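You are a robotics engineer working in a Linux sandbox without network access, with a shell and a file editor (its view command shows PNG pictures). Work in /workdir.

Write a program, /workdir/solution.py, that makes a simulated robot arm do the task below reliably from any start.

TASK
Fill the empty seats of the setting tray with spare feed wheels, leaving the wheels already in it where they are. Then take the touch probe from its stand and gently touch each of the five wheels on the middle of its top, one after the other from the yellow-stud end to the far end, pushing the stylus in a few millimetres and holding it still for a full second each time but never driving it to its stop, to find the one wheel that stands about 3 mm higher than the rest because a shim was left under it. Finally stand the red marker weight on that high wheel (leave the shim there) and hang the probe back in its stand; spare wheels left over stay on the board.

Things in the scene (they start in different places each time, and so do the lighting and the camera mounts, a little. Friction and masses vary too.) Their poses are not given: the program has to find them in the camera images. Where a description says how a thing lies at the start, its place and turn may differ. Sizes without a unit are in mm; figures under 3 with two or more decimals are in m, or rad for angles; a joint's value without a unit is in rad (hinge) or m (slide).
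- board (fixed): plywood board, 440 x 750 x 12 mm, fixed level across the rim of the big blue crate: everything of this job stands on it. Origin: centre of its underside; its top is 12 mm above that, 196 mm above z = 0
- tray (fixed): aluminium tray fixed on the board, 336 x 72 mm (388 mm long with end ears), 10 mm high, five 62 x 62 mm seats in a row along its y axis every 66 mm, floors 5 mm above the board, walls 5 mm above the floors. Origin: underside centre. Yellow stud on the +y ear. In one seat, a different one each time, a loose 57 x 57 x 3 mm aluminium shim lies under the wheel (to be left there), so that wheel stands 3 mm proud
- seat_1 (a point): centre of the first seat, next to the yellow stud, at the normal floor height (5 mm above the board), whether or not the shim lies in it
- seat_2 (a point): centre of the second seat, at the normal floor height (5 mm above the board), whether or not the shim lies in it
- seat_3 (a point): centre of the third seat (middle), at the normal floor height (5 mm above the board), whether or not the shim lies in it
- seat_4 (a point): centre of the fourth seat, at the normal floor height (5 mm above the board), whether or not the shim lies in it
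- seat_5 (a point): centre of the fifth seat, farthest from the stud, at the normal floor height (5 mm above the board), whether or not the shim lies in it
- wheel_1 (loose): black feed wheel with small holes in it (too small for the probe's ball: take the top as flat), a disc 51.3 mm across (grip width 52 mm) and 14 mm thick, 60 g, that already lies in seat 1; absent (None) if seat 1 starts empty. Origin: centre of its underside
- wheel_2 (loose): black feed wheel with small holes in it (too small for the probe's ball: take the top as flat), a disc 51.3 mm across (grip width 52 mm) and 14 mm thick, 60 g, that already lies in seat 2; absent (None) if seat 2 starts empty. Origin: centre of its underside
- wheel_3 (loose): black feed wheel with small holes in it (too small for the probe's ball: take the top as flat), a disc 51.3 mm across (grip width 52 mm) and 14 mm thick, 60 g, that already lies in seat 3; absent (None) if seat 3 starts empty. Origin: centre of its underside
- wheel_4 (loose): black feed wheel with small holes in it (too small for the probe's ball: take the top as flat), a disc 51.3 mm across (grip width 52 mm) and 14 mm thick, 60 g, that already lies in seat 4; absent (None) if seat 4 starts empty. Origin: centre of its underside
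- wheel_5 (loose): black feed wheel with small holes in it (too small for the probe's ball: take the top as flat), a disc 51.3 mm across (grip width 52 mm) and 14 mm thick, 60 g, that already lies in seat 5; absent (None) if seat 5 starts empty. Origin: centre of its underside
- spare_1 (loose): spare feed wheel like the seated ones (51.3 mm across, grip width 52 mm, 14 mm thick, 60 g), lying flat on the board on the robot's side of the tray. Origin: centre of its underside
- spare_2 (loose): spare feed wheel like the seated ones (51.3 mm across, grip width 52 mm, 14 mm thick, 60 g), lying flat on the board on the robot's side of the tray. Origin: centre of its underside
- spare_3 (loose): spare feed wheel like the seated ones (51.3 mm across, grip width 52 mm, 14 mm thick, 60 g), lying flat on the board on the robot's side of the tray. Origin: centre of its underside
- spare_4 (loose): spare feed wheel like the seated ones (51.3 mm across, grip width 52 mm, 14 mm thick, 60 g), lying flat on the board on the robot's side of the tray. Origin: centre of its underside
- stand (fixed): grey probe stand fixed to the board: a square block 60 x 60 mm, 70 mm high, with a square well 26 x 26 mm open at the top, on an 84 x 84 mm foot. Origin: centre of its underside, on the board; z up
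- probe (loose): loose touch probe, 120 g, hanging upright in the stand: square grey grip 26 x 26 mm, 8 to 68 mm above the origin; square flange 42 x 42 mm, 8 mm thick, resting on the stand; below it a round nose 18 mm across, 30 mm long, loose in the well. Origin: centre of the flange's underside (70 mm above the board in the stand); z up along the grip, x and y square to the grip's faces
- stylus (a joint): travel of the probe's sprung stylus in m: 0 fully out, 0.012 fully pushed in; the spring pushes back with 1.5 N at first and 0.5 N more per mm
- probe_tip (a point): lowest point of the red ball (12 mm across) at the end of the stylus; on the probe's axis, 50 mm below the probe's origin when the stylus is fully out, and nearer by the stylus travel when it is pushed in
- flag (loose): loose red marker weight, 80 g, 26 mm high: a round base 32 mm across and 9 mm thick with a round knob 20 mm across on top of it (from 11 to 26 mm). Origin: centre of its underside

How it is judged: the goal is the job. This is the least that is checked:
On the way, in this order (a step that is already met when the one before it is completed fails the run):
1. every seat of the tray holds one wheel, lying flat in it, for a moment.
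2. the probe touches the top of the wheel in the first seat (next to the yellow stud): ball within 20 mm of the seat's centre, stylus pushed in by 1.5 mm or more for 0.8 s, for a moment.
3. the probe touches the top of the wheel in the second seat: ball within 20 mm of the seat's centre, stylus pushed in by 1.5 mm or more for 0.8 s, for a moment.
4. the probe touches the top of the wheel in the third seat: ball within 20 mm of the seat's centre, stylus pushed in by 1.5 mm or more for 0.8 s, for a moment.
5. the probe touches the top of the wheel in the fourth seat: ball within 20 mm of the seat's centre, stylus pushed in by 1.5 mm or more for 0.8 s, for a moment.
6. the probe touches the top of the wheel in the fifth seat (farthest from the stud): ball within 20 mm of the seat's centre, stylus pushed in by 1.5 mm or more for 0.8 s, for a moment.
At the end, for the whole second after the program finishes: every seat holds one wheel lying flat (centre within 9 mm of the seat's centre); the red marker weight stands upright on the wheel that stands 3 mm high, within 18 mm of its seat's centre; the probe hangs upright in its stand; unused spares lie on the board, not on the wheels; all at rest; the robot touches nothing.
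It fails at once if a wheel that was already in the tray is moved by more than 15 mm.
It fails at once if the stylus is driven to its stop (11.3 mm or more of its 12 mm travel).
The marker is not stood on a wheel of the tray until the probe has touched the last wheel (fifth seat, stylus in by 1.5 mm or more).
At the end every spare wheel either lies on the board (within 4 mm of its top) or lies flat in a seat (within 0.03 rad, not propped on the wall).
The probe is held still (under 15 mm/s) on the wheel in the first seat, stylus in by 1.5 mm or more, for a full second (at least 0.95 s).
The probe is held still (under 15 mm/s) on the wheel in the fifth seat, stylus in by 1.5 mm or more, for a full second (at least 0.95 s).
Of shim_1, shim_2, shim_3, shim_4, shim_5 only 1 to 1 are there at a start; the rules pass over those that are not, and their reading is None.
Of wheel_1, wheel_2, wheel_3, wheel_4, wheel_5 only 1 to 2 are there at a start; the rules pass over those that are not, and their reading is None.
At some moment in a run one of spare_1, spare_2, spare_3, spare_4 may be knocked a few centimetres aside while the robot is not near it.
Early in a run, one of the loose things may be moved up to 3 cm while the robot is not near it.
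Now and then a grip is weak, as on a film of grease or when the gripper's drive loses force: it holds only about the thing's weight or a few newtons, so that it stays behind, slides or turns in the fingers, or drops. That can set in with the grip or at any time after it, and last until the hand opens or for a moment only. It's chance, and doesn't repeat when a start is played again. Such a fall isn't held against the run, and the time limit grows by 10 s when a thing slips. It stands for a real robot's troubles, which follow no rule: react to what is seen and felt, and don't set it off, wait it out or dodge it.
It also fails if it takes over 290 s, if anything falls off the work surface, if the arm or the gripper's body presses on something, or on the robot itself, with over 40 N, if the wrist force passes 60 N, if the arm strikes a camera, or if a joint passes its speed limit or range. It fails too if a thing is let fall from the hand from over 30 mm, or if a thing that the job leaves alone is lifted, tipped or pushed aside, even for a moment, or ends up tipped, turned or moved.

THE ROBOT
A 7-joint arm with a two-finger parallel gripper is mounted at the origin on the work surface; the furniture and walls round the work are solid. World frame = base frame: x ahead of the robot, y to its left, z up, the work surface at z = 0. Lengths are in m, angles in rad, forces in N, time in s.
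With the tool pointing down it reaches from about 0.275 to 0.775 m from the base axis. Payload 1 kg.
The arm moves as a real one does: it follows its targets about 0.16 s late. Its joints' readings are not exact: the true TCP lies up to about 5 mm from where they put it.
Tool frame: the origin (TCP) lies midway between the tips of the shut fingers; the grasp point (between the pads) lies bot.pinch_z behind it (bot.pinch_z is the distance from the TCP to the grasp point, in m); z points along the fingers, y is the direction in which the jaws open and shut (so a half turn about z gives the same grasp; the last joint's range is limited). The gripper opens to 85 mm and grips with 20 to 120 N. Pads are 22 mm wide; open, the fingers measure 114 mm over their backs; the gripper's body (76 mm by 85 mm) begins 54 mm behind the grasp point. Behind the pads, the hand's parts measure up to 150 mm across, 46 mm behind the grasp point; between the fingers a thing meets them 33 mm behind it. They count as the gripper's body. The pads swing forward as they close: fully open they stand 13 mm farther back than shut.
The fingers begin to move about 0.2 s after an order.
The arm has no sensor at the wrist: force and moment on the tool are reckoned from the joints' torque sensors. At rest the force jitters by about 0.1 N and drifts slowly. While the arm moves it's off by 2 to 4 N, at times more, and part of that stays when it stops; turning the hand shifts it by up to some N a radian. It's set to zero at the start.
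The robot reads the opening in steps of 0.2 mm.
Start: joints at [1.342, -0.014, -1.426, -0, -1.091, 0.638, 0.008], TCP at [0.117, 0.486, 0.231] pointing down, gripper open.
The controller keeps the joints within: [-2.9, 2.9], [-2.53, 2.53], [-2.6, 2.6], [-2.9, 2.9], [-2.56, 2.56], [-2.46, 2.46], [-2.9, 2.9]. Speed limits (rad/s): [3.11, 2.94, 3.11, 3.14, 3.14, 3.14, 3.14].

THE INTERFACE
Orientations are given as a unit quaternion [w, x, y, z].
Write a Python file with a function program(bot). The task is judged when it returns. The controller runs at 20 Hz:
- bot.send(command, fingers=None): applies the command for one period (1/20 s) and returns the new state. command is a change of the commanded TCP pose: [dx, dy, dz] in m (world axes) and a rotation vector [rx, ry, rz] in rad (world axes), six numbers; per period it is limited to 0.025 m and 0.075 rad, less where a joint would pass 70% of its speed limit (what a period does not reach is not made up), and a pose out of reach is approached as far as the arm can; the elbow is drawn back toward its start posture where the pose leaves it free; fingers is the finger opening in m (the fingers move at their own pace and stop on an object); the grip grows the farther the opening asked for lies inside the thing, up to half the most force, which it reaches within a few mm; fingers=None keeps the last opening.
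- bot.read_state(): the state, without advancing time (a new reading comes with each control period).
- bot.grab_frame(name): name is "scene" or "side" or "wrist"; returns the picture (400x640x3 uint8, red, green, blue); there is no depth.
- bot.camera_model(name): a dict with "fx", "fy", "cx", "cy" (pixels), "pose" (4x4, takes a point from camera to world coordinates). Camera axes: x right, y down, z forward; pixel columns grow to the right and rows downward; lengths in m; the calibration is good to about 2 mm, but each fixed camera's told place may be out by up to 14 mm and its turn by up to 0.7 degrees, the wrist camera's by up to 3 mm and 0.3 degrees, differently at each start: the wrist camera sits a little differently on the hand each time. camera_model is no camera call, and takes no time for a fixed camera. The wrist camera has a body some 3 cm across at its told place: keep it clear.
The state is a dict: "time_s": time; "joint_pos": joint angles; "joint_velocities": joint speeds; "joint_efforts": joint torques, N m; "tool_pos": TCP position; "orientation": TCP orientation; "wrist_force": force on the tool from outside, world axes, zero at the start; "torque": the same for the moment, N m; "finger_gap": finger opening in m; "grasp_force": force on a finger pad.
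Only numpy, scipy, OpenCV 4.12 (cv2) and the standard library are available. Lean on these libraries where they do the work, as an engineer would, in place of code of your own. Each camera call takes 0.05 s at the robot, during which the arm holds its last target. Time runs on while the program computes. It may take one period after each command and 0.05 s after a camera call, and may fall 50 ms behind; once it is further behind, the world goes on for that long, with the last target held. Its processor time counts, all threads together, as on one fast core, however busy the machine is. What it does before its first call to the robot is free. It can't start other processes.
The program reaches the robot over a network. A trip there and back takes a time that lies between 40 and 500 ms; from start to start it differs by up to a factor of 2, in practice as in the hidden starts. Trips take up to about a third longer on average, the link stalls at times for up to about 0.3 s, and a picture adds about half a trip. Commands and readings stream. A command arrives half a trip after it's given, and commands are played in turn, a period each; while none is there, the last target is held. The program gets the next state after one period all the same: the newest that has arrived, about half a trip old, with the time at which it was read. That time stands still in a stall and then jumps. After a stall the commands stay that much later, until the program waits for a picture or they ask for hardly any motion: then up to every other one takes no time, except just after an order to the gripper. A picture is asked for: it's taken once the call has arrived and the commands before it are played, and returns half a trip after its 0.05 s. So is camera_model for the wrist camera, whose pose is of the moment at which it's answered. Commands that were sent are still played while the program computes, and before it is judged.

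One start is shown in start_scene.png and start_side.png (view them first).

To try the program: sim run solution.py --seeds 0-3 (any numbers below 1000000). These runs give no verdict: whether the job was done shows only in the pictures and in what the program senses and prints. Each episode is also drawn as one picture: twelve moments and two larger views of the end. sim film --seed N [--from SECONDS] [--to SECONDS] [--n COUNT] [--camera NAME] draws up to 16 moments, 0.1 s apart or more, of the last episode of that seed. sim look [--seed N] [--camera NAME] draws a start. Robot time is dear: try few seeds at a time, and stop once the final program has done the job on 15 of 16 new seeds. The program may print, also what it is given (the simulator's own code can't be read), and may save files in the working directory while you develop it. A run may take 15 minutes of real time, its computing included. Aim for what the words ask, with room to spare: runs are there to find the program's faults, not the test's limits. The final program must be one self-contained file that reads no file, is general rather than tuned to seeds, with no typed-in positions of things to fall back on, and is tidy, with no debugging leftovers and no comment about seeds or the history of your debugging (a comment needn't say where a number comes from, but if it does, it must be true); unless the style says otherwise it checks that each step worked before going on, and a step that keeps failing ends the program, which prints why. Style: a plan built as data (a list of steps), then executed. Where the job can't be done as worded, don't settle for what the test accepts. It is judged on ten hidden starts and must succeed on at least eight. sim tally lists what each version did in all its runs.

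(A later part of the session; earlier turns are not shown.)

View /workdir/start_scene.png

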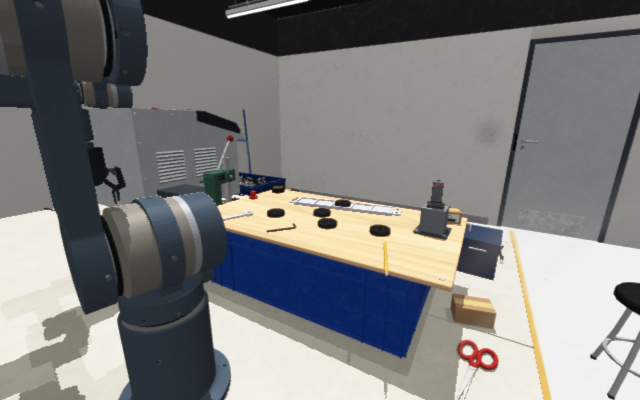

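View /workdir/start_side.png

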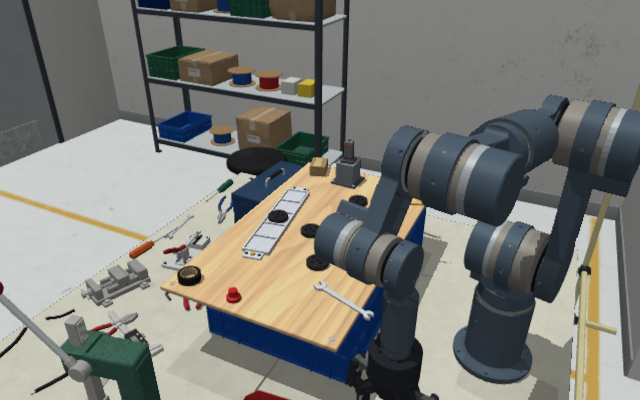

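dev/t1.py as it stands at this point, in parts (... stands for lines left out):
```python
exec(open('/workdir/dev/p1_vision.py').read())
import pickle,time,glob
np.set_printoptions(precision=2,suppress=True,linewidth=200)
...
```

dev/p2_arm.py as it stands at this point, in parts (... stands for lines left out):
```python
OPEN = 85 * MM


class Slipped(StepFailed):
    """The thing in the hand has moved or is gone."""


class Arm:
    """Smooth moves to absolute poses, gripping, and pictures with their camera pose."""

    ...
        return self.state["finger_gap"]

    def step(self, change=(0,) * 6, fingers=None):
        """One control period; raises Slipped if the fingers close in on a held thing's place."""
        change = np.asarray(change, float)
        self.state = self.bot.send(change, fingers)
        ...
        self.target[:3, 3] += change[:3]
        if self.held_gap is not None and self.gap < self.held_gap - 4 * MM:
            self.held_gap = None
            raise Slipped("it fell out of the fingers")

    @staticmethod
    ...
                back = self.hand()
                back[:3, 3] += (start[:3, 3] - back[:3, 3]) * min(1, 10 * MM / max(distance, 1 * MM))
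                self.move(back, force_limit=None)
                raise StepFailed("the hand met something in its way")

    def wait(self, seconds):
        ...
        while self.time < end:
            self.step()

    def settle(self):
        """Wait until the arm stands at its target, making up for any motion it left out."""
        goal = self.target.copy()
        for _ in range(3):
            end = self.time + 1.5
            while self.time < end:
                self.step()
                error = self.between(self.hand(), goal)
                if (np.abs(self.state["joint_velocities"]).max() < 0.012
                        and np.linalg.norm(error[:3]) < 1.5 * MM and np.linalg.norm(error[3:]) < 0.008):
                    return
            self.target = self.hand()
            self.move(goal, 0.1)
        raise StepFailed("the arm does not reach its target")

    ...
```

```bash
cd /workdir; python3 - <<'E'
s=open('dev/p1_vision.py').read()
s=s.replace("box(52, 388, 0, 4)","box(52, 388, 0, 5)").replace("cylinder(32, 0, 9)","cylinder(31.5, 2, 9)")
s=s.replace("WHEEL = [cylinder(55.2, 2.6, 11.4)]  # the outline as it shows in pictures, with rounded rims","# The things as they show in pictures: the rims of wheel and marker are rounded.\nWHEEL = [cylinder(55.3, 2.6, 11.4)]")
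a=s.index('def fit_wheel(');b=s.index('def find_wheels')
s=s[:a]+'''def fit_wheel(view, guess, height_spread=0.0):
    """Pose of the dark disc of a wheel's size near `guess`, or None if there is none."""
    reach = round(9 * MM * view.lens[0, 0] / np.linalg.norm(view.eye - guess[:3, 3]))
    wheel, _ = fit_upright([view], WHEEL, guess, [("log_light", reach)] * 2)
    wheel, share = fit_upright([view], WHEEL, wheel, DARK, height_spread)
    return wheel if share > 0.45 and ring_light(view, wheel, 33) - ring_light(view, wheel, 22) > 10 else None


def ring_light(view, wheel, *radii):
    """Median brightness on circles (radii in mm) about the middle of a wheel's top."""
    ring = np.vstack([cylinder(2 * radius, 13, 14).vertices[48:] for radius in radii])
    pixels = view.project(apply(wheel, ring))
    seen = view.sample(view.clear, pixels) > 0.99
    return np.median(view.sample(view.log_light, pixels[seen])) if seen.mean() > 0.4 else np.nan


def is_solid(view, wheel):
    """A wheel is dark between its holes as well as at its rim, which tells it from a ring."""
    hub, rim, outside = (ring_light(view, wheel, *radii) for radii in ((6, 8, 12), (22,), (33,)))
    return hub - rim < 0.4 * (outside - rim)


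'''+s[b:]
s=s.replace('''fit_wheel([view], upright(*centre, height))
            if wheel is not None:''','''fit_wheel(view, upright(*centre, height))
            if wheel is not None and is_solid(view, wheel):''')
s=s.replace('''                wheels.append(wheel)
                score[Plan.inside(wheel, (50 * MM, 50 * MM))] = 0
''','''                if all(apart(wheel, other) > 15 * MM for other in wheels):
                    wheels.append(wheel)
                score[Plan.inside(wheel, (50 * MM, 50 * MM))] = 0
''')
s=s.replace('''def yaw_of(''','''def apart(first, second):
    """Horizontal distance between two poses."""
    return np.linalg.norm(first[:2, 3] - second[:2, 3])


def yaw_of(''')
s=s.replace('DARK = [("log_light", 8), ("log_light", 4),','DARK = [("log_light", 6), ("log_light", 3),')
s=s.replace("def fit_hanging_probe(view, guess):","def fit_hanging_probe(view, guess, height_spread=0.0):").replace("[5 * MM, 5 * MM, 0, 0.2]","[5 * MM, 5 * MM, height_spread, 0.2]")
s=s.replace("from functools import","from collections import Counter, namedtuple\nfrom functools import")
s=s.replace("class Plan:","class Grid:").replace("Plan.","Grid.")
open('dev/p1_vision.py','w').write(s)

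s=open('dev/p2_arm.py').read()
a=s.index('    def settle(');b=s.index('    def look(')
s=s[:a]+'''    def settle(self):
        """Wait until the arm stands still at its target."""
        end = self.time + 1.5
        while self.time < end:
            self.step()
            error = np.linalg.norm(self.between(self.hand(), self.target).reshape(2, 3), axis=1)
            if np.abs(self.state["joint_velocities"]).max() < 0.012 and np.all(error < (1.5 * MM, 0.008)):
                return
        if np.any(error > (6 * MM, 0.03)):
            self.target = self.hand()
            raise StepFailed("the arm does not reach its target")

'''+s[b:]
s=s.replace('''class Slipped(StepFailed):
    """The thing in the hand has moved or is gone."""


''','').replace("raise Slipped(","raise StepFailed(").replace("raises Slipped if","fails if")
open('dev/p2_arm.py','w').write(s)
E
cat > dev/p3_job.py <<'E'


# --------------------------------------------------------------------------------- clearance

def hand_clearance(hand, opening, points):
    """Least distance from the points to the fingers, links, body and camera of the hand."""
    if len(points) == 0:
        return np.inf
    half, tip = opening / 2 / MM, -pad_setback(opening) / MM
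    parts = np.array([((-11, -1, -25), (11, half + 9, tip)), ((-14, -1, -65), (14, half + 15, tip - 18)),
                      ((-20, -1, -105), (20, 75, -60)), ((-45, -1, -300), (45, 45, -72)),
                      ((0, -1, -200), (90, 28, -122))]) * MM
    local = apply(np.linalg.inv(hand), points)
    local[:, 1] = np.abs(local[:, 1])
    beyond = np.maximum(parts[:, None, 0] - local, local - parts[:, None, 1])
    return (np.linalg.norm(np.maximum(beyond, 0), axis=2) + np.minimum(beyond.max(2), 0)).min()


def surface(body, placed):
    return apply(placed, np.vstack([prism.points[::2] for prism in body]))


# --------------------------------------------------------------------------------------- job

SURVEY_POSES = [hand_pose((0.45, y, 0.54), 0, np.radians(-15.5)) for y in (0.26, -0.02, -0.3)]
HOVER = 55 * MM           # TCP over the board when looking at a thing from near by
CARRY = 36 * MM           # TCP over the board when travelling low
WHEEL_TIPS = 5.5 * MM     # finger tips above a gripped wheel's underside
MARKER_TIPS = 16 * MM     # and above the gripped marker's
SQUEEZE = 14 * MM         # how far inside a thing the fingers are sent
PROBE_LEAN = np.radians(30)
PROBE_GRIP = 46 * MM      # grasp point above the probe's origin
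PRESS = 4.5 * MM          # stylus travel aimed for
YAWS = np.radians(np.arange(-125, 126, 10))


class Job:
    """What is known of the scene, and the steps of the job."""

    def __init__(self, bot):
        self.arm = Arm(bot)
        self.pivot = np.array([0, 0, -bot.pinch_z])
        self.board = self.tray = self.stand = self.marker = self.clutter = None
        self.wheels = []                  # poses of the wheels that are in no seat
        self.seated = [None] * SEATS      # poses of the wheels in the seats
        self.left_alone = None            # the seats that were filled at the start
        self.heights = [None] * SEATS     # the wheels' tops, as the probe found them
        self.high_seat = None
        self.probe = None                 # the probe's pose in the hand while it is held
        self.picked_at = None             # the hand's pose when it gripped a wheel or the marker
        self.lost_at = None               # the hand's pose when a step last failed with a thing in it
        self.hand_free = True
        self.surveyed = self.tray_checked = self.marked = self.result_checked = False

    def forget(self):
        """After a failure the hand is to be freed and the scene looked at afresh."""
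        self.lost_at = None if self.picked_at is None else self.arm.hand()
        self.hand_free = self.surveyed = self.tray_checked = False

    def free_hand(self):
        """Put back whatever the hand still holds."""
        arm = self.arm
        if arm.held_gap is not None and self.probe is not None:
            self.hang_probe()
        elif arm.held_gap is not None:
            self.travel(raised(self.picked_at, 12 * MM), 0.2)
            arm.move(raised(self.picked_at, 3 * MM), 0.025)
            arm.settle()
        self.probe = self.picked_at = None
        arm.set_fingers(min(arm.gap + 22 * MM, OPEN))
        self.rise(0.1)
        self.hand_free = True

    # ---- the scene

    @property
    def level(self):
        """Height of the board's top as the arm reads it."""
        return self.tray[2, 3]

    def seat(self, index):
        return self.tray @ pose((0, (SEATS // 2 - index) * SEAT_PITCH, SEAT_FLOOR))

    def off_seat(self, wheel, index):
        return np.abs(apply(np.linalg.inv(self.seat(index)), wheel[:3, 3])[:2]).max()

    def on_tray(self, placed, margin=23 * MM):
        local = apply(np.linalg.inv(self.tray), placed[:3, 3])
        return np.all(np.abs(local[:2]) < np.array([36, 186]) * MM + margin)

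    def wheel_in_seat(self, view, index, tolerance):
        wheel = fit_wheel(view, self.seat(index))
        return wheel if wheel is not None and self.off_seat(wheel, index) < tolerance else None

    def unseated(self, wheels):
        return [wheel for wheel in wheels
                if all(other is None or apart(wheel, other) > 15 * MM for other in self.seated)]

    def stand_points(self):
        return np.vstack([surface(STAND, self.stand), surface(PROBE, raised(self.stand, STAND_HEIGHT))])

    def survey(self):
        """Find the things on the board from high above, then measure the tray from nearer by."""
        arm, first = self.arm, self.left_alone is None
        self.rise(0.2, OPEN)
        views = []
        for viewpoint in SURVEY_POSES:
            arm.move(viewpoint)
            views.append(arm.look())
        if first:
            arm.mount = calibrate_mount(views, arm.mount, arm.gap)
            views = [View(view.rgb, view.lens, view.hand, arm.mount, view.gap) for view in views]
            self.board, self.tray, self.stand, self.clutter = find_fixtures(views)
        self.wheels = find_wheels(views, self.board, self.stand, self.level)
        self.marker = self.marker_in(views)
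        if first:
            for thing in [self.marker] + self.wheels:
                self.clutter = self.clutter[np.linalg.norm(self.clutter - thing[:2, 3], axis=1) > 36 * MM]
            self.seated = [next((w for w in self.wheels if self.off_seat(w, i) < 12 * MM), None) for i in range(SEATS)]
        self.measure_tray()
        if first:
            self.left_alone = [i for i in range(SEATS) if self.seated[i] is not None]
        self.surveyed = True

    def measure_tray(self):
        """Look at the whole tray, to fix its pose and see which seats are filled."""
        self.travel(hand_pose(apply(self.tray, (-20 * MM, 0, 0.17)), wrap(yaw_of(self.tray), np.pi)))
        view = self.arm.look()
        tray, share = fit_upright([view], TRAY, self.tray, ON_WOOD, 3 * MM)
        if share < 0.5 or np.linalg.norm(tray[:3, 3] - self.tray[:3, 3]) > 12 * MM:
            raise StepFailed("cannot make out the tray from near by")
        self.tray = tray
        for index, known in enumerate(self.seated):
            # A wheel that lay flat may be knocked up to the wall; one that fell there might rest on it.
            wheel = self.wheel_in_seat(view, index, 4.5 * MM if known is None else 7.5 * MM)
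            if wheel is not None or not (self.left_alone is None or index in self.left_alone):
                self.seated[index] = wheel
        self.wheels = self.unseated(self.wheels)
        print("DBG tray", round(self.arm.time, 1), tray[:3, 3] * 1e3, round(share, 2), [None if w is None else round(float(self.off_seat(w, i)) * 1e3, 1) for i, w in enumerate(self.seated)], len(self.wheels))
        return view

    def update_wheels(self, view):
        """Replace what was known of the loose wheels by what this view shows of them."""
        def in_sight(wheel):
            return view.sample(view.clear, view.project(surface(WHEEL, wheel))).mean() > 0.95

        seen = self.unseated(find_wheels([view], self.board, self.stand, self.level))
        self.wheels = seen + [wheel for wheel in self.wheels
                              if not in_sight(wheel) and all(apart(wheel, other) > 35 * MM for other in seen)]
        return seen

    def marker_in(self, views):
        centre = find_marker(views, self.board, self.stand)
        if centre is None:
            raise StepFailed("the red marker is not in sight")
        return upright(*centre, self.level)

    # ---- getting about

    def rise(self, height, fingers=None):
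        """Go straight up until the TCP is at least `height` over the board."""
        lift = max(0, BOARD_TOP + height - self.arm.target[2, 3])
        self.arm.move(raised(self.arm.target, lift), fingers=fingers, force_limit=None)

    def travel(self, goal, speed=0.4, fingers=None):
        """Go to `goal` as low over the board as the things on it and the probe in its stand allow."""
        start, obstacles = self.arm.target.copy(), self.stand_points()
        turn = Arm.between(start, goal)[3:]
        for height in self.level + np.arange(CARRY + self.marked * 26 * MM, 0.2, 25 * MM):
            first, last = (raised(end, max(0, height - end[2, 3])) for end in (start, goal))
            path = (pose(first[:3, 3] + share * (last - first)[:3, 3], share * turn) @ pose(-start[:3, 3]) @ start
                    for share in np.linspace(0, 1, 25))
            room = min(hand_clearance(end, OPEN, obstacles) for end in (first, last)) - 2 * MM
            if all(hand_clearance(hand, OPEN, obstacles) > np.clip(room, 6 * MM, 20 * MM) for hand in path):
                break
        for waypoint in (first, last, goal):
            if not np.allclose(waypoint, self.arm.target, atol=0.2 * MM):
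                self.arm.move(waypoint, speed, fingers)

    def choose_yaw(self, position, opening, yaws, wish, low=np.zeros((0, 3))):
        """The yaw nearest `wish` among those that leave the hand room at `position` and above it."""
        tall = self.stand_points()
        low = low[np.linalg.norm(low[:, :2] - position[:2], axis=1) < 0.1]

        def room(yaw):
            hand = hand_pose(position, yaw)
            return min(hand_clearance(hand, opening, low), hand_clearance(hand, opening, tall) - 4 * MM,
                       hand_clearance(raised(hand, HOVER), OPEN, tall) - 4 * MM)

        best = max(yaws, key=lambda yaw: min(room(yaw), 10 * MM) - 1 * MM * abs(yaw - wish))
        if room(best) < 10 * MM: print("DBG yaw", np.degrees(best).round(), round(room(best) * 1e3, 1))
        return best

    def grip_yaw(self, position, opening, wish):
        """Yaw for gripping a round thing at `position` without touching its neighbours."""
        things = [(WHEEL, wheel) for wheel in self.wheels + self.seated if wheel is not None] + [(MARKER, self.marker)]
        low = [surface(body, placed) for body, placed in things if apart(placed, pose(position)) > 20 * MM]
        low += [surface(TRAY, self.tray), np.c_[self.clutter, np.full(len(self.clutter), self.level + 12 * MM)]]
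        return self.choose_yaw(position, opening, YAWS, wish, np.vstack(low))

    def tray_yaw(self, position, wish):
        """Yaw over the tray, with the jaws as nearly across it as the stand leaves room for."""
        across = wrap(yaw_of(self.tray), np.pi) + np.radians([-90, 90])
        yaws = [yaw for yaw in (across[:, None] + np.radians([-30, -15, 0, 15, 30])).ravel() if abs(yaw) < YAWS[-1]]
        return self.choose_yaw(position, 70 * MM, yaws, across[np.argmin(np.abs(across - wish))])

    def grasp(self, width):
        """Close on a thing of the given width, and check that it is firmly held.

        The pads swing forward as they squeeze, so the hand rises a little while the grip builds up.
        """
        arm, grip = self.arm, self.arm.target.copy()
        for _ in range(3):
            arm.settle()
            arm.set_fingers(width - 1.5 * MM)
            print("DBG touch", round(arm.time, 1), round(arm.gap * 1e3, 1), round(arm.state["grasp_force"], 1), (arm.hand() - arm.target)[:3, 3] * 1e3, arm.state["wrist_force"])
            held_at = arm.hand()
            arm.move(raised(grip, 4 * MM), force_limit=None)
            arm.step(fingers=width - SQUEEZE)
            end = arm.time + 1.2
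            while arm.time < end and arm.state["grasp_force"] < 45:
                arm.step()
            print("DBG grasp", round(arm.time, 1), round(arm.gap * 1e3, 1), round(arm.state["grasp_force"], 1), arm.state["wrist_force"])
            if abs(arm.gap - width) > 6 * MM:
                raise StepFailed(f"the fingers closed to {arm.gap / MM:.0f} mm on a thing of {width / MM:.0f} mm")
            if arm.state["grasp_force"] > 30:
                arm.held_gap = arm.gap
                return held_at
            print(f"weak grip of {arm.state['grasp_force']:.0f} N, gripping again")
            arm.move(raised(grip, 1.5 * MM), 0.03)
            arm.set_fingers(width + 16 * MM)
            arm.move(grip, 0.03)
        raise StepFailed("the grip stays weak")

    def pick(self, grip, width, opening):
        self.arm.move(raised(grip, 28 * MM), 0.2, opening)
        self.arm.move(grip, 0.06)
        self.grasp(width)
        self.picked_at = grip
        self.arm.move(raised(grip, CARRY), 0.15, force_limit=None)

    def put_on_tray(self, release, opening):
        """Carry the held thing in from the robot's side of the tray, set it down and look at it."""
        arm = self.arm
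        above = raised(release, max(14 * MM, self.level + CARRY - release[2, 3]))
        self.travel(pose(-60 * MM * np.sign(self.tray[0, 0]) * self.tray[:3, 0]) @ above, 0.3)
        self.travel(above, 0.2)
        arm.move(raised(release, 7 * MM), 0.1)
        arm.move(release, 0.025)
        arm.settle()
        print("DBG release", round(arm.time, 1), (arm.hand() - arm.target)[:3, 3] * 1e3, arm.state["wrist_force"], round(arm.state["grasp_force"], 1))
        arm.set_fingers(opening)
        self.picked_at = None
        arm.move(raised(release, HOVER), 0.2, force_limit=None)
        return arm.look()

    # ---- the wheels

    def fill_seat(self, index):
        seat = self.seat(index)
        yaw = self.tray_yaw(seat[:3, 3], yaw_of(self.arm.target))
        in_hand = self.pick_wheel(seat, yaw)
        # Any empty seat may hold the shim, so the wheel is let go at the shim's height.
        view = self.put_on_tray(hand_pose(seat[:3, 3] + (0, 0, SHIM + in_hand), yaw), WHEEL_WIDTH + 12 * MM)
        self.seated[index] = self.wheel_in_seat(view, index, 4.5 * MM)
        if self.seated[index] is None:
            raise StepFailed("the wheel does not lie within the seat's walls")
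        print("DBG seated", index, apply(np.linalg.inv(seat), self.seated[index][:3, 3])[:2] * 1e3)
        self.tray_checked = False
        if self.high_seat is None:
            self.heights = [None] * SEATS

    def pick_wheel(self, seat, wish):
        """Lift a wheel, a strayed or dropped one first; returns the TCP's height over its underside."""
        opening = WHEEL_WIDTH + 18 * MM
        if not self.wheels:
            raise StepFailed("no spare wheel in sight")
        near, self.lost_at = seat if self.lost_at is None else self.lost_at, None
        wheel = min(self.wheels, key=lambda w: (not self.on_tray(w), apart(w, near)))

        def yaw_at(wheel, wish):
            position = np.r_[wheel[:2, 3], self.level + 2 * MM]
            return self.tray_yaw(position, wish) if self.on_tray(wheel) else self.grip_yaw(position, opening, wish)

        for _ in range(3):
            expected, yaw = wheel, yaw_at(wheel, wish)
            self.travel(hand_pose((*wheel[:2, 3], self.level + HOVER), yaw), fingers=OPEN)
            view = self.arm.look()
            wheel = min(self.update_wheels(view), key=partial(apart, expected), default=None)
            if wheel is None:
                raise StepFailed("the wheel is no longer there")
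            if apart(wheel, expected) < 12 * MM:
                break
        else:
            raise StepFailed("the wheel does not stay where it was seen")
        measured = fit_wheel(view, wheel, 10 * MM)
        print("DBG wheel", (wheel - expected)[:2, 3] * 1e3, None if measured is None else round((measured[2, 3] - self.level) * 1e3, 1))
        if measured is not None and measured[2, 3] > self.level + 3 * MM:
            wheel = measured
        tips = wheel[2, 3] + WHEEL_TIPS
        if self.on_tray(wheel):
            tips = max(tips, self.level + WALL_TOP + 2 * MM)
        grip = hand_pose((*wheel[:2, 3], tips - pad_setback(WHEEL_WIDTH)), yaw_at(wheel, yaw))
        self.wheels = [other for other in self.wheels if apart(other, wheel) > 20 * MM]
        self.pick(grip, WHEEL_WIDTH, opening)
        return grip[2, 3] - wheel[2, 3]

    def check_tray(self):
        """See that every seat has its wheel."""
        view = self.measure_tray()
        if any(wheel is None for wheel in self.seated):
            raise StepFailed("a seat has no wheel lying in it")
        self.tray_checked = True
        return view

    # ---- the probe

    def hand_at_probe(self, probe):
        return hand_pose(apply(probe, (0, 0, PROBE_GRIP)), yaw_of(probe), PROBE_LEAN) @ pose(-self.pivot)

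    def hand_for_tip(self, tip, yaw):
        """Hand pose that holds the probe upright with its outstretched tip at `tip`."""
        return upright(*np.add(tip, (0, 0, TIP_DEPTH)), yaw) @ np.linalg.inv(self.probe)

    def side_yaw(self):
        """Yaw at which the hand leans from the stand towards the middle of the board."""
        return np.copysign(np.pi / 2, self.board[1, 3] - self.stand[1, 3])

    def take_probe(self):
        arm = self.arm
        self.travel(hand_pose(self.stand[:3, 3] + (-45 * MM, 0, 0.18), 0), fingers=OPEN)
        stand, share = fit_upright([arm.look()], STAND, self.stand, ON_WOOD, 3 * MM)
        if share < 0.5:
            raise StepFailed("cannot make out the stand from near by")
        print("DBG stand", stand[:3, 3] * 1e3, (stand - self.stand)[:3, 3] * 1e3, share)
        facing = self.side_yaw() + wrap(yaw_of(stand) - self.side_yaw(), np.pi / 2)
        self.stand = upright(*stand[:2, 3], (stand[2, 3] + self.level) / 2, facing)
        probe = raised(self.stand, STAND_HEIGHT)
        for height, speed in ((50 * MM, 0.3), (0, 0.1)):
            arm.move(raised(self.hand_at_probe(probe), height), speed)
            probe = fit_hanging_probe(arm.look(), probe)
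            if probe is None:
                raise StepFailed("the probe is not hanging in its stand")
            print("DBG probe", apply(np.linalg.inv(self.stand), probe[:3, 3]) * 1e3, np.degrees(yaw_of(probe) - facing).round(1))
        arm.move(self.hand_at_probe(probe), 0.05)
        self.probe = np.linalg.inv(self.grasp(GRIP_WIDTH)) @ probe
        arm.move(raised(arm.target, TIP_DEPTH + 6 * MM), 0.08, force_limit=None)
        self.measure_probe(arm.look())

    def measure_probe(self, view):
        probe = fit_held_probe(view, self.probe, self.pivot)
        if probe is None:
            raise StepFailed("cannot make out the probe in the hand")
        d = np.linalg.inv(self.probe) @ probe; print("DBG held", round(self.arm.time, 1), d[:3, 3] * 1e3, np.degrees(Rotation.from_matrix(d[:3, :3]).as_rotvec()))
        self.probe = probe

    def touch(self, index):
        """Press the probe on a wheel for over a second, and read the height of its top."""
        arm, yaw, centre = self.arm, self.side_yaw(), self.seated[index][:2, 3]
        normal_top = self.level + SEAT_FLOOR + WHEEL_HEIGHT
        hover = self.hand_for_tip((*centre, normal_top + 12 * MM), yaw)
        arm.move(raised(hover, max(0, arm.target[2, 3] - hover[2, 3])), 0.3)
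        arm.move(hover, 0.15)
        view = arm.look()
        wheel = fit_wheel(view, self.seat(index), 3 * MM)
        print("DBG hover", None if wheel is None else apply(np.linalg.inv(self.seat(index)), wheel[:3, 3]) * 1e3)
        if wheel is not None and self.off_seat(wheel, index) > 10 * MM:
            raise StepFailed("the wheel has left its seat")
        if np.abs(body_marks(view, self.probe)).max() > 0.7:
            self.measure_probe(view)
        marks, out = body_marks(view, self.probe), stylus_travel(view, self.probe)
        if out is None or abs(out) > 1 * MM:
            raise StepFailed("the ball is not in sight")
        lowest = min((height for height in self.heights if height is not None), default=normal_top)
        tip = min(lowest, normal_top + 1 * MM) + SHIM / 2 - PRESS
        for _ in range(4):
            arm.move(self.hand_for_tip((*centre, tip), yaw), 0.025)
            travel, top = self.read_probe(marks, out)
            if abs(travel - PRESS) < 2.1 * MM:
                break
            tip += np.clip(travel - PRESS + 0.5 * MM, -3.5 * MM, 4 * MM)
        else:
            raise StepFailed("the stylus does not go in")
        arm.wait(1.1)
        travel, top = self.read_probe(marks, out)
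        if travel < 2 * MM:
            raise StepFailed("the stylus did not stay in")
        self.heights[index] = top
        print(f"wheel {index + 1}: top {(top - self.level) / MM:.1f} mm over the board, stylus in {travel / MM:.1f} mm")
        arm.move(raised(arm.target, hover[2, 3] - arm.target[2, 3]), 0.1)

    def read_probe(self, marks, out):
        """Stylus travel and the height of the ball's tip, given the readings with the stylus out."""
        view = self.arm.look()
        travel = stylus_travel(view, self.probe)
        print("DBG read", round(self.arm.time, 1), body_marks(view, self.probe) - marks, None if travel is None else round(travel * 1e3, 2))
        if travel is None or np.abs(body_marks(view, self.probe) - marks).max() > 1.0:
            raise StepFailed("the probe moved in the fingers")
        return travel - out, apply(view.hand @ self.probe, (0, 0, travel - out - TIP_DEPTH))[2]

    def find_high_wheel(self):
        """Pick the wheel whose shim best explains the heights, allowing for a slight slope."""
        heights = np.array(self.heights) - self.level
        model = np.vstack([np.c_[np.ones(SEATS), np.linspace(-1, 1, SEATS)], (0, 0.3)])
        misfits = [np.sqrt(np.linalg.lstsq(model, np.r_[heights - SHIM * shim, 0])[1][0]) for shim in np.eye(SEATS)]
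        best, second = np.argsort(misfits)[:2]
        print("DBG misfits", np.array(misfits) * 1e3)
        if misfits[second] - misfits[best] < 0.5 * MM:
            self.heights = [None] * SEATS
            raise StepFailed("no one wheel stands out")
        self.high_seat = best
        print(f"wheel {best + 1} stands high")

    def hang_probe(self):
        arm = self.arm

        def at(height):
            return self.hand_for_tip(self.stand[:3, 3] + (0, 0, STAND_HEIGHT + height), yaw_of(self.stand))

        arm.move(raised(arm.target, max(0, at(14 * MM)[2, 3] - arm.target[2, 3])), 0.2, force_limit=None)
        self.measure_probe(arm.look())
        arm.move(raised(arm.target, max(0, at(14 * MM)[2, 3] - arm.target[2, 3])), 0.2)
        arm.move(at(14 * MM), 0.3)
        self.measure_probe(arm.look())
        arm.move(at(6 * MM), 0.05)
        arm.move(at(1 * MM - TIP_DEPTH), 0.04, force_limit=12)
        arm.settle()
        print("DBG hang", arm.state["wrist_force"])
        arm.set_fingers(GRIP_WIDTH + 30 * MM)
        self.probe = None
        arm.move(raised(arm.target, 50 * MM), 0.15, OPEN)
        probe = fit_hanging_probe(arm.look(), raised(self.stand, STAND_HEIGHT))
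        self.rise(0.19)
        if probe is None or apart(probe, self.stand) > 7 * MM:
            raise StepFailed("the probe does not hang in its stand")
        print("DBG hung", apply(np.linalg.inv(self.stand), probe[:3, 3]) * 1e3)

    # ---- the marker

    def standing_marker(self, view, height):
        """Pose of the upright marker in a view, given roughly the height at which it stands."""
        guess = raised(self.marker_in([view]), height - self.level)
        sight = self.marker_in([view])[:3, 3] + (0, 0, 12 * MM) - view.eye
        guess[:2, 3] += sight[:2] / sight[2] * (height - self.level)
        marker, _ = fit_upright([view], MARKER, guess, [("not_red", 14), ("not_red", 8)])
        marker, share = fit_upright([view], MARKER, marker, RED, 5 * MM)
        print("DBG marker", marker[:3, 3] * 1e3, round((marker[2, 3] - height) * 1e3, 1), share)
        if share < 0.6:
            raise StepFailed("the marker does not stand upright")
        return marker

    def place_marker(self):
        opening = KNOB_WIDTH + 26 * MM
        yaw = self.tray_yaw(self.seat(self.high_seat)[:3, 3] + (0, 0, 30 * MM), yaw_of(self.arm.target))
        base = self.level + (SEAT_FLOOR + WHEEL_HEIGHT if self.on_tray(self.marker, 0) else 0)
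        look_yaw = self.grip_yaw(np.r_[self.marker[:2, 3], base + MARKER_TIPS], opening, yaw / 3)
        self.travel(hand_pose((*self.marker[:2, 3], base + HOVER + 15 * MM), look_yaw), fingers=OPEN)
        view = self.arm.look()
        self.update_wheels(view)
        self.marker = self.standing_marker(view, base)
        if not self.on_tray(self.marker, 0):
            self.marker[2, 3] = np.clip(self.marker[2, 3], self.level - 1 * MM, self.level + 14 * MM)
        position = self.marker[:3, 3] + (0, 0, MARKER_TIPS)
        self.pick(hand_pose(position, self.grip_yaw(position, opening, look_yaw)), KNOB_WIDTH, opening)
        top = (*self.seated[self.high_seat][:2, 3], self.heights[self.high_seat] + MARKER_TIPS + 1 * MM)
        self.check_marker(self.put_on_tray(hand_pose(top, yaw), opening))

    def check_marker(self, view):
        self.marked = False
        self.marker = self.standing_marker(view, self.heights[self.high_seat])
        if apart(self.marker, self.seat(self.high_seat)) > 13 * MM:
            raise StepFailed("the marker is not on the middle of the high wheel")
        self.marked = True

    def check_result(self):
        view = self.check_tray()
        self.check_marker(view)
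        if any(self.on_tray(wheel) for wheel in self.update_wheels(view)):
            raise StepFailed("a spare wheel lies on the tray")
        self.result_checked = True


# -------------------------------------------------------------------------------------- plan

Step = namedtuple("Step", "name action is_done")
MAX_FAILURES = 4


def build_plan(job):
    """The job as a list of steps, each with the test of whether it is done."""
    return [
        Step("free the hand", job.free_hand, lambda: job.hand_free),
        Step("survey the board", job.survey, lambda: job.surveyed),
        *(Step(f"fill seat {i + 1}", partial(job.fill_seat, i), lambda i=i: job.seated[i] is not None)
          for i in range(SEATS)),
        Step("check the tray", job.check_tray, lambda: job.tray_checked),
        Step("take the probe", job.take_probe, lambda: job.probe is not None or None not in job.heights),
        *(Step(f"touch wheel {i + 1}", partial(job.touch, i), lambda i=i: job.heights[i] is not None)
          for i in range(SEATS)),
        Step("find the high wheel", job.find_high_wheel, lambda: job.high_seat is not None),
        Step("hang the probe back", job.hang_probe, lambda: job.probe is None),
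        Step("mark the high wheel", job.place_marker, lambda: job.marked),
        Step("check the result", job.check_result, lambda: job.result_checked),
    ]


def program(bot):
    """Always do the first step of the plan that is not done, until none is left."""
    job = Job(bot)
    plan, failures = build_plan(job), Counter()
    while step := next((step for step in plan if not step.is_done()), None):
        try:
            step.action()
        except StepFailed as failure:
            failures[step.name] += 1
            print(f"{step.name}: {failure} (at {job.arm.time:.0f} s)")
            if failures[step.name] == MAX_FAILURES:
                print(f"stopping: failed {MAX_FAILURES} times to {step.name}")
                return
            job.forget()
    print(f"done at {job.arm.time:.0f} s")
E
python3 dev/t1.py | cut -c1-130; sh dev/mk.sh; sim run dev/run.py --seeds 2-5
```

```text
3659 [ 1.24 -1.08  0.27] board [494. -38.] tray [ 602.07 -125.46  196.09] -13.9 stand [ 405.92 -347.94] 5 [0.54 0.21] [0.04 0.21 0
4146 [ 0.78  1.82 -0.16] board [494. -40.] tray [599.48  53.16 195.72] 12.8 stand [ 493.51 -322.6 ] 5 [0.39 0.29] [0.04 0.27 0.32]
1438 [ 1.77 -0.82 -0.9 ] board [494. -40.] tray [617.45 -52.68 196.68] -11.7 stand [560.35 196.46] 5 [ 0.57 -0.38] [0.03 0.22 0.27
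4223 [-0.6  -0.32  0.74] board [492. -40.] tray [600.34   4.77 195.54] 2.3 stand [ 398.4  -352.27] 6 [0.54 0.25] [0.03 0.22 0.3 ]
2793 [-0.95 -0.22 -2.95] board [492. -40.] tray [580.12   2.86 196.81] -12.1 stand [ 459.03 -332.09] 6 [0.44 0.24] [0.03 0.22 0.32
700 [-2.56 -1.09 -1.79] board [490. -40.] tray [646.74   9.64 196.2 ] -6.1 stand [ 428.86 -350.21] 6 [0.58 0.27] [0.04 0.22 0.29]
4094 [-0.28 -1.16  1.58] board [492. -40.] tray [639.69 -83.35 196.31] -3.6 stand [ 539.83 -343.28] 5 [0.48 0.29] [0.04 0.22 0.27]
3817 [-0.34  0.6   0.2 ] board [492. -40.] tray [618.41 -19.86 196.85] -7.8 stand [532.   224.76] 6 [ 0.43 -0.33] [0.03 0.22 0.3 ]
2616 [0.28 0.64 0.13] board [492. -40.] tray [611.2  -93.91 194.13] 8.2 stand [489.08 266.13] 5 [ 0.51 -0.35] [0.03 0.22 0.3 ]
3629 [-0.33 -1.52  0.14] board [492. -40.] tray [625.08 -97.16 195.92] 7.9 stand [ 415.58 -345.8 ] 5 [0.5  0.28] [0.04 0.24 0.43]
[-0.1  -0.32 -0.27] [1.16 1.   1.23]
seed 2: ran (114.44 s, 0.92 s of it while the program computed)
  peaks (forces smoothed over 0.04 s; joint_speed as a share of its limit): {'wrist_N': 17.23, 'joint_speed': 0.48}
  printed:
    tag 21438
    DBG tray 11.5 [616.19 -51.58 196.7 ] 0.88 [2.7, None, None, None, None] 4
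    DBG wheel [-0.85  1.82] 1.0
    DBG touch 16.4 50.8 9.7 [0.79 0.35 0.72] [-3.26  1.04  9.25]
    DBG grasp 16.9 48.6 61.7 [-2.18 -0.03  1.32]
    DBG release 19.8 [-0.09  0.33  1.1 ] [-1.83  0.48 -0.71] 61.8
    DBG seated 1 [-0.13  0.23]
    DBG wheel [-0.39  0.16] 1.3
    DBG touch 25.7 50.8 7.7 [0.25 0.2  0.76] [-4.44  0.47  7.7 ]
    DBG grasp 26.2 48.8 60.1 [-4.27  0.13 14.91]
    DBG release 29.0 [-0.09  0.36  1.1 ] [-2.72  0.41 -1.12] 61.8
    DBG seated 2 [0.22 0.29]
    DBG wheel [-0.52  1.5 ] 0.8
    DBG touch 35.0 50.8 7.5 [0.43 0.16 0.95] [-4.72  0.68  7.64]
    DBG grasp 35.5 48.8 59.7 [-4.05  1.02 17.28]
    DBG release 38.5 [-0.12  0.23  1.09] [-2.59  0.95 -0.64] 61.8
    DBG seated 3 [-0.09  0.16]
    DBG wheel [-1.02  1.05] 0.9
    DBG touch 44.4 50.8 10.6 [0.2  0.27 0.71] [-3.62 -0.69  9.22]
    DBG grasp 44.9 49.0 60.0 [-3.31 -1.53 15.41]
    DBG release 48.6 [-0.01  0.4   1.36] [-3.75  0.    8.1 ] 62.8
    DBG seated 4 [0.55 0.88]
    DBG tray 53.2 [616.32 -51.51 196.98] 0.88 [2.7, 0.6, 5.7, 0.8, 2.1] 0
    DBG stand [559.37 196.9  196.46] [-1.07  0.42 -1.41] 1.0
    DBG probe [-0.43 -0.48 70.  ] 3.6
    DBG probe [ 0.61 -1.1  70.  ] 3.4
    DBG touch 61.3 25.5 45.3 [-0.16  0.44 -0.8 ] [-1.56 -1.21  3.63]
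    DBG grasp 61.5 25.5 46.9 [-1.23 -0.81  3.85]
    DBG held 63.2 [-1.1  -0.13 -0.54] [ 0.01 -0.41  0.08]
    DBG hover [-1.74  2.26 -0.38]
    DBG held 65.4 [0.19 0.02 0.14] [0.02 0.05 0.12]
    DBG read 66.8 [-0.01  0.08] 0.81
    DBG read 67.6 [-0.    0.22] 4.29
    DBG read 69.0 [-0.    0.18] 4.41
    wheel 1: top 17.9 mm over the board, stylus in 4.3 mm
    DBG hover [-0.31 -0.91 -0.26]
    DBG held 71.0 [-0.09 -0.01 -0.09] [-0.02 -0.05 -0.11]
    DBG read 72.5 [-0.01  0.2 ] 2.86
    DBG read 73.9 [-0.01  0.23] 2.37
    wheel 2: top 17.8 mm over the board, stylus in 2.3 mm
    DBG hover [-6.62  4.87 -0.21]
    DBG read 77.0 [0.03 0.16] 1.92
    DBG read 77.8 [0.02 0.08] 4.16
    DBG read 79.2 [0.02 0.12] 4.24
    wheel 3: top 17.6 mm over the board, stylus in 4.1 mm
    DBG hover [-0.45 -1.07 -0.24]
    DBG read 82.4 [-0.02  0.22] 2.41
    DBG read 83.1 [-0.02  0.13] 3.98
    DBG read 84.5 [0.   0.13] 4.23
    wheel 4: top 17.5 mm over the board, stylus in 4.1 mm
    DBG hover [-0.48 -1.01  2.69]
    DBG read 87.7 [-0.    0.25] 5.32
    DBG read 89.2 [0.02 0.02] 5.29
    wheel 5: top 20.5 mm over the board, stylus in 5.2 mm
    DBG misfits [2.06 3.2  3.89 4.21 0.12]
    wheel 5 stands high
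    DBG held 91.0 [-0.05 -0.   -0.03] [0.04 0.01 0.15]
    DBG held 94.5 [0.09 0.01 0.11] [-0.03  0.07 -0.05]
    DBG hang [-3.73  0.07 -0.61]
    DBG hung [-0.2  -0.16 70.  ]
    DBG marker [ 566.81 -383.48  194.18] -2.8 1.0
    DBG touch 104.6 19.0 20.6 [0.52 0.05 1.2 ] [-2.42  1.1   5.41]
    DBG grasp 105.1 17.2 58.4 [-1.83 -0.15 -0.01]
    DBG release 108.3 [-0.15  0.33  1.02] [-2.34  0.88  0.88] 58.8
    DBG marker [ 590.13 -182.67  218.63] 1.2 1.0
    DBG tray 112.8 [616.35 -51.65 197.52] 0.88 [2.2, 0.6, 5.5, 0.7, 2.3] 0
    DBG marker [ 591.07 -183.3   218.99] 1.6 1.0
    done at 113 s
seed 3: ran (104.32 s, 1.21 s of it while the program computed)
  peaks (forces smoothed over 0.04 s; joint_speed as a share of its limit): {'wrist_N': 16.36, 'joint_speed': 0.43}
  printed:
    tag 4223
    DBG tray 11.3 [599.5    5.16 196.56] 0.87 [None, 1.9, None, 1.0, None] 4
    DBG wheel [-0.53  0.18] 1.2
    DBG touch 15.4 50.8 6.7 [0.76 0.3  0.7 ] [-1.88 -2.89  3.8 ]
    DBG grasp 15.9 48.6 61.8 [-0.59 -3.27 -2.45]
    DBG release 18.6 [-0.04  0.2   1.36] [-1.83 -3.21  3.74] 62.4
    DBG seated 0 [0.34 0.85]
    DBG wheel [-0.54  0.1 ] 1.2
    DBG touch 24.4 50.8 5.9 [0.21 0.43 0.77] [-3.92 -1.87  5.08]
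    DBG grasp 24.9 48.4 61.5 [-1.83 -1.77  0.24]
    DBG release 27.8 [-0.07  0.47  0.91] [-1.98 -4.11 -2.35] 61.6
    DBG seated 2 [0.54 0.  ]
    DBG wheel [0.22 0.06] 1.1
    DBG touch 33.2 50.8 7.5 [0.13 0.04 0.9 ] [-1.45 -0.12  5.21]
    DBG grasp 33.7 48.6 61.9 [-0.66 -1.05 -1.2 ]
    DBG release 37.8 [0.17 0.43 2.08] [-4.41 -2.2  10.8 ] 63.1
    DBG seated 4 [0.52 1.32]
    DBG tray 42.2 [599.21   4.92 197.01] 0.88 [7.4, 1.9, 0.5, 1.0, 1.1] 1
    DBG stand [ 398.49 -351.7   195.95] [ 0.14 -0.25  0.12] 1.0
    DBG probe [-0.2  -0.16 70.  ] 6.2
    DBG probe [-1.15 -0.84 70.  ] 6.3
    DBG touch 49.9 25.5 47.1 [0.04 0.36 0.75] [-0.48 -1.46 -2.25]
    DBG grasp 51.2 25.9 5.9 [-0.09 -0.67 -2.24]
    weak grip of 6 N, gripping again
    DBG touch 52.6 25.5 47.2 [0.07 0.37 0.37] [-2.12 -0.46  2.4 ]
    DBG grasp 52.9 25.5 47.3 [-1.99 -0.47  2.58]
    DBG held 54.4 [ 1.54 -0.27  1.24] [-0.03  0.23 -0.24]
    DBG hover [-4.14  5.76  3.17]
    DBG read 59.7 [0.25 0.13] 4.33
    DBG read 61.1 [0.13 0.14] 4.79
    wheel 1: top 21.7 mm over the board, stylus in 4.9 mm
    DBG hover [-2.12  1.16  0.16]
    DBG read 64.0 [-0.02  0.09] 0.41
    DBG read 64.7 [0.09 0.11] 4.02
    DBG read 66.1 [-0.11 -0.02] 4.17
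    wheel 2: top 18.6 mm over the board, stylus in 4.3 mm
    DBG hover [0.46 0.33 0.54]
    DBG read 69.0 [-0.03  0.17] 1.9
    DBG read 69.6 [-0.05  0.21] 4.09
    DBG read 71.0 [-0.05  0.06] 4.17
    wheel 3: top 18.6 mm over the board, stylus in 4.2 mm
    DBG hover [-0.86  0.94  0.51]
    DBG read 73.9 [0.02 0.12] 2.03
    DBG read 74.5 [0.03 0.14] 4.09
    DBG read 75.9 [0.08 0.11] 4.17
    wheel 4: top 18.7 mm over the board, stylus in 4.3 mm
    DBG hover [1.09 1.59 0.63]
    DBG read 78.9 [-0.05  0.15] 1.99
    DBG read 79.5 [-0.01  0.18] 4.13
    DBG read 80.9 [0.01 0.11] 4.18
    wheel 5: top 18.9 mm over the board, stylus in 4.3 mm
    DBG misfits [0.15 4.23 3.94 3.26 2.05]
    wheel 1 stands high
    DBG held 82.4 [-0.01  0.05  0.09] [-0.    0.11 -0.21]
    DBG held 84.7 [-0.01 -0.07 -0.13] [ 0.03 -0.12  0.47]
    DBG hang [ 0.58 -0.33 -2.15]
    DBG hung [-0.53 -0.35 70.  ]
    DBG marker [544.63 246.79 195.21] -1.8 0.9833333333333333
    DBG touch 94.5 19.0 21.5 [0.15 0.57 0.71] [-0.82 -2.3   4.96]
    DBG grasp 95.1 17.4 58.5 [-0.09 -2.13  6.62]
    DBG release 98.3 [-0.23  0.3   1.13] [-0.23 -0.41 -2.91] 58.6
    DBG marker [589.22 143.95 219.43] 0.8 0.9833333333333333
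    DBG tray 102.7 [600.11   4.8  197.23] 0.88 [7.1, 2.3, 0.8, 1.9, 2.2] 1
    DBG marker [589.91 143.99 218.41] -0.3 0.9841269841269841
    done at 103 s
seed 4: ran (158.77 s, 2.38 s of it while the program computed)
  peaks (forces smoothed over 0.04 s; joint_speed as a share of its limit): {'wrist_N': 15.47, 'joint_speed': 0.46}
  printed:
    tag 2793
    DBG tray 11.9 [579.76   3.62 196.73] 0.88 [0.7, None, 1.7, None, None] 3
    DBG wheel [-0.09  0.14] 1.0
    DBG touch 16.7 51.0 6.1 [0.74 0.46 0.52] [3.88 3.41 5.99]
    DBG grasp 17.3 48.8 61.5 [ 6.2   3.14 -1.06]
    DBG release 20.1 [-0.08  0.3   0.99] [ 5.51  3.9  -0.77] 61.8
    DBG seated 1 [ 0.39 -0.37]
    DBG wheel [0.02 0.39] 1.4
    DBG touch 25.8 51.0 2.3 [0.05 0.03 0.57] [5.7  3.13 3.56]
    DBG grasp 26.4 48.4 59.7 [ 3.23  1.5  12.81]
    DBG release 29.0 [-0.08  0.37  1.  ] [4.12 4.24 0.12] 61.7
    DBG seated 3 [0.35 0.66]
    DBG wheel [ 0.19 -0.36] 1.1
    DBG touch 35.9 51.0 0.1 [0.12 0.3  0.66] [ 4.32  4.03 -0.05]
    DBG grasp 36.5 48.2 62.3 [ 5.67  3.57 -0.75]
    DBG release 39.5 [-0.05  0.39  1.43] [4.78 5.25 6.47] 63.2
    DBG seated 4 [0.28 0.64]
    DBG tray 44.2 [579.83   3.56 196.87] 0.88 [0.7, 0.4, 1.6, 0.4, 1.5] 0
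    DBG stand [ 458.9  -330.81  195.98] [-0.54  0.49 -1.53] 1.0
    DBG probe [-0.11  0.14 70.  ] 0.2
    DBG probe [-1.35 -0.27 70.  ] 0.1
    DBG touch 52.5 25.5 47.1 [0.1  0.25 0.67] [1.67 1.56 2.03]
    DBG grasp 52.7 25.5 47.3 [1.84 1.17 0.76]
    DBG held 54.4 [ 1.59 -0.23  0.9 ] [-0.09 -0.01  0.21]
    DBG hover [-0.78  0.46  0.79]
    DBG held 58.4 [-3.35 -0.05 -7.92] [ 0.32 -0.41 -0.19]
    DBG read 59.6 [-0.11  0.03] 0.11
    DBG read 60.5 [ 0.12 -0.07] 1.67
    DBG read 61.3 [-0.05  0.25] 4.58
    DBG read 62.9 [-0.02  0.25] 4.8
    wheel 1: top 15.5 mm over the board, stylus in 4.7 mm
    DBG hover [-0.1  -0.56  0.83]
    DBG held 64.6 [-0.01 -0.02  0.02] [0.01 0.03 0.18]
    DBG read 66.5 [-0.04  0.19] 1.84
    DBG read 67.6 [0.1  0.05] 4.55
    DBG read 69.1 [0.11 0.03] 5.28
    wheel 2: top 15.8 mm over the board, stylus in 5.2 mm
    DBG hover [1.15 0.42 0.91]
    DBG held 70.9 [ 0.01 -0.01  0.02] [ 0.01 -0.    0.06]
    DBG read 72.6 [-0.05  0.17] 2.18
    DBG read 73.4 [-0.03  0.15] 4.05
    DBG read 74.8 [0.07 0.05] 4.15
    wheel 3: top 15.0 mm over the board, stylus in 4.1 mm
    DBG hover [-0.14  0.67  0.82]
    DBG held 76.6 [0.04 0.05 0.03] [-0.03  0.02 -0.26]
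    DBG read 78.3 [0.02 0.14] 2.69
    DBG read 79.8 [0.09 0.  ] 2.9
    wheel 4: top 15.6 mm over the board, stylus in 2.8 mm
    DBG hover [-0.05  0.33  4.09]
    DBG held 81.5 [0.06 0.   0.06] [-0.01  0.01 -0.05]
    DBG read 83.3 [0.04 0.18] 5.68
    DBG read 84.7 [0.03 0.09] 5.83
    wheel 5: top 18.7 mm over the board, stylus in 5.7 mm
    DBG misfits [2.26 3.08 4.29 4.21 0.57]
    wheel 5 stands high
    DBG held 86.5 [-0.04 -0.08  0.04] [-0.02  0.07  0.29]
    DBG held 88.5 [-0.15  0.04 -0.14] [ 0.01 -0.08 -0.21]
    DBG hang [0.93 1.41 0.77]
    DBG hung [ 2.85  0.05 70.  ]
    DBG marker [436.02 244.26 194.56] -2.3 1.0
    DBG touch 98.6 19.2 16.2 [0.02 0.54 0.7 ] [-0.36  2.66  5.21]
    DBG grasp 99.2 17.4 58.5 [0.96 1.66 5.16]
    DBG release 104.1 [0.06 0.42 2.2 ] [-1.72  0.8  11.75] 60.1
    DBG marker [ 552.79 -126.95  217.95] 2.4 1.0
    DBG tray 108.8 [579.81   2.79 196.96] 0.88 [1.8, 0.8, 1.2, 0.9, 0.8] 0
    DBG marker [ 545.69 -140.09  194.01] -21.6 0.765625
    check the result: the marker is not on the middle of the high wheel (at 109 s)
    DBG tray 119.3 [579.75   3.63 196.69] 0.88 [1.9, 0.7, 1.1, 0.8, 0.8] 0
    DBG tray 119.9 [579.08   3.79 196.7 ] 0.88 [1.9, 0.7, 1.2, 0.8, 0.8] 0
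    DBG marker [ 552.62 -126.82  217.64] 1.9 1.0
    DBG touch 124.8 19.2 17.4 [-0.56  0.31 -0.36] [2.77 3.4  5.46]
    DBG grasp 125.3 17.4 59.2 [ 2.2   4.17 -0.53]
    DBG release 128.6 [-0.09  0.77  1.07] [ 4.47  3.81 -1.09] 20.8
    DBG marker [ 553.08 -125.03  218.01] 2.4 1.0
    DBG tray 133.2 [579.82   3.5  196.85] 0.87 [1.9, 0.7, 1.2, 0.7, 0.9] 0
    DBG marker [ 546.5  -137.33  195.16] -20.4 0.765625
    check the result: the marker is not on the middle of the high wheel (at 133 s)
    DBG tray 143.4 [579.72   3.6  196.66] 0.88 [2.0, 0.7, 1.2, 0.8, 0.9] 0
    DBG tray 143.7 [579.67   3.39 196.83] 0.87 [1.9, 0.7, 1.1, 0.8, 0.8] 0
    DBG marker [ 552.87 -125.65  217.49] 1.7 1.0
    DBG touch 148.8 19.2 18.4 [-0.51  0.69 -0.4 ] [0.04 4.79 7.22]
    DBG grasp 149.4 17.6 58.6 [ 0.6  2.5 -1. ]
    DBG release 152.4 [-0.23  0.18  1.09] [ 1.06  0.72 -0.66] 58.6
    DBG marker [ 553.82 -125.23  218.  ] 2.4 1.0
    DBG tray 157.0 [579.87   2.86 196.97] 0.88 [1.9, 0.7, 1.1, 0.9, 0.9] 0
    DBG marker [ 547.03 -137.75  194.83] -20.8 0.765625
    done at 157 s
seed 5: ran (110.54 s, 1.17 s of it while the program computed)
  peaks (forces smoothed over 0.04 s; joint_speed as a share of its limit): {'wrist_N': 12.58, 'joint_speed': 0.46}
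  printed:
    tag 20700
    DBG tray 12.1 [645.93   7.58 196.61] 0.87 [None, 1.4, 0.9, None, None] 4
    DBG wheel [-0.52 -0.27] 1.0
    DBG touch 17.0 50.8 5.3 [0.89 0.47 0.56] [ 0.54 -5.28  6.8 ]
    DBG grasp 17.6 48.6 61.8 [ 2.53 -5.09 -1.13]
    DBG release 20.4 [-0.18  0.39  1.36] [ 1.42 -5.35  3.79] 62.7
    DBG seated 0 [-0.49  0.05]
    DBG wheel [-2.56  1.49] 1.2
    DBG touch 26.4 50.8 6.0 [0.69 0.41 0.7 ] [ 2.31 -4.26  6.09]
    DBG grasp 26.9 48.4 61.9 [ 2.12 -3.47 -0.83]
    DBG release 29.5 [-0.09  0.19  0.96] [ 1.89 -4.97 -0.15] 61.8
    DBG seated 3 [-0.18 -0.12]
    DBG wheel [-4.55  2.17] 1.1
    DBG touch 35.3 51.0 7.9 [ 0.28 -0.06  0.72] [-0.59 -4.11  6.77]
    DBG grasp 35.9 48.8 61.4 [-0.57 -3.94  3.2 ]
    DBG release 38.6 [-0.06  0.48  0.95] [ 1.42 -5.93 -0.91] 61.9
    DBG seated 4 [-0.12  0.59]
    DBG tray 43.9 [645.69   7.46 196.48] 0.87 [4.8, 1.4, 0.9, 0.8, 1.5] 1
    DBG stand [ 429.69 -351.44  196.43] [ 0.94 -2.91  0.1 ] 1.0
    DBG probe [ 4.    2.03 70.  ] 4.6
    DBG probe [ 3.64  2.6  70.  ] 2.9
    DBG touch 52.6 25.5 48.0 [-0.45  0.37  0.87] [-0.01  1.49 -3.45]
    DBG grasp 52.8 25.5 48.3 [-0.89  0.82  0.29]
    DBG held 54.5 [-0.08 -0.52  0.21] [-1.08 -0.05  0.11]
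    DBG hover [2.33 2.79 3.17]
    DBG read 60.7 [ 0.22 -0.  ] 3.95
    DBG read 62.1 [ 0.19 -0.02] 4.21
    wheel 1: top 21.1 mm over the board, stylus in 4.3 mm
    DBG hover [-0.34  2.57  0.05]
    DBG read 65.6 [-0.2   0.27] 0.67
    DBG read 66.5 [-0.09  0.17] 3.45
    DBG read 68.2 [-0.17  0.26] 3.84
    wheel 2: top 18.4 mm over the board, stylus in 4.0 mm
    DBG hover [0.21 3.63 0.47]
    DBG read 71.5 [-0.07  0.26] 1.85
    DBG read 72.4 [-0.08  0.26] 3.59
    DBG read 73.8 [0.04 0.03] 4.61
    wheel 3: top 18.5 mm over the board, stylus in 4.7 mm
    DBG hover [2.24 2.41 0.16]
    DBG read 77.1 [-0.01  0.22] 1.91
    DBG read 77.8 [-0.   0.2] 3.86
    DBG read 79.3 [0.09 0.03] 5.01
    wheel 4: top 18.4 mm over the board, stylus in 5.1 mm
    DBG hover None
    DBG read 82.8 [0.04 0.25] 1.94
    DBG read 83.6 [0.1  0.27] 3.76
    DBG read 85.1 [0.09 0.1 ] 4.9
    wheel 5: top 18.5 mm over the board, stylus in 5.0 mm
    DBG misfits [0.19 3.99 3.64 3.1  1.94]
    wheel 1 stands high
    DBG held 86.7 [-0.17  0.02 -0.08] [0.06 0.07 0.24]
    DBG held 89.2 [ 0.16 -0.01  0.07] [-0.06 -0.07 -0.28]
    DBG hang [ 0.08  1.48 -2.27]
    DBG hung [ 0.07  0.23 70.  ]
    DBG marker [577.84 274.02 194.34] -2.1 1.0
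    DBG touch 100.4 19.0 19.9 [0.28 0.63 0.47] [ 2.96 -2.34  4.9 ]
    DBG grasp 100.9 17.4 58.9 [ 1.66 -2.31 -1.33]
    DBG release 104.1 [-0.3   0.43  1.  ] [-1.07 -1.2  -0.38] 58.9
    DBG marker [668.55 138.21 218.43] 0.8 1.0
    DBG tray 108.8 [645.63   7.13 197.08] 0.87 [2.7, 1.7, 1.5, 0.5, 5.0] 1
    DBG marker [672.28 134.75 217.38] -0.2 0.9516129032258065
    done at 109 s
seed 2 drawn, picture: /workdir/pics/film_25_2.png
seed 3 drawn, picture: /workdir/pics/film_25_3.png
seed 4 drawn, picture: /workdir/pics/film_25_4.png
seed 5 drawn, picture: /workdir/pics/film_25_5.png
4 run
```

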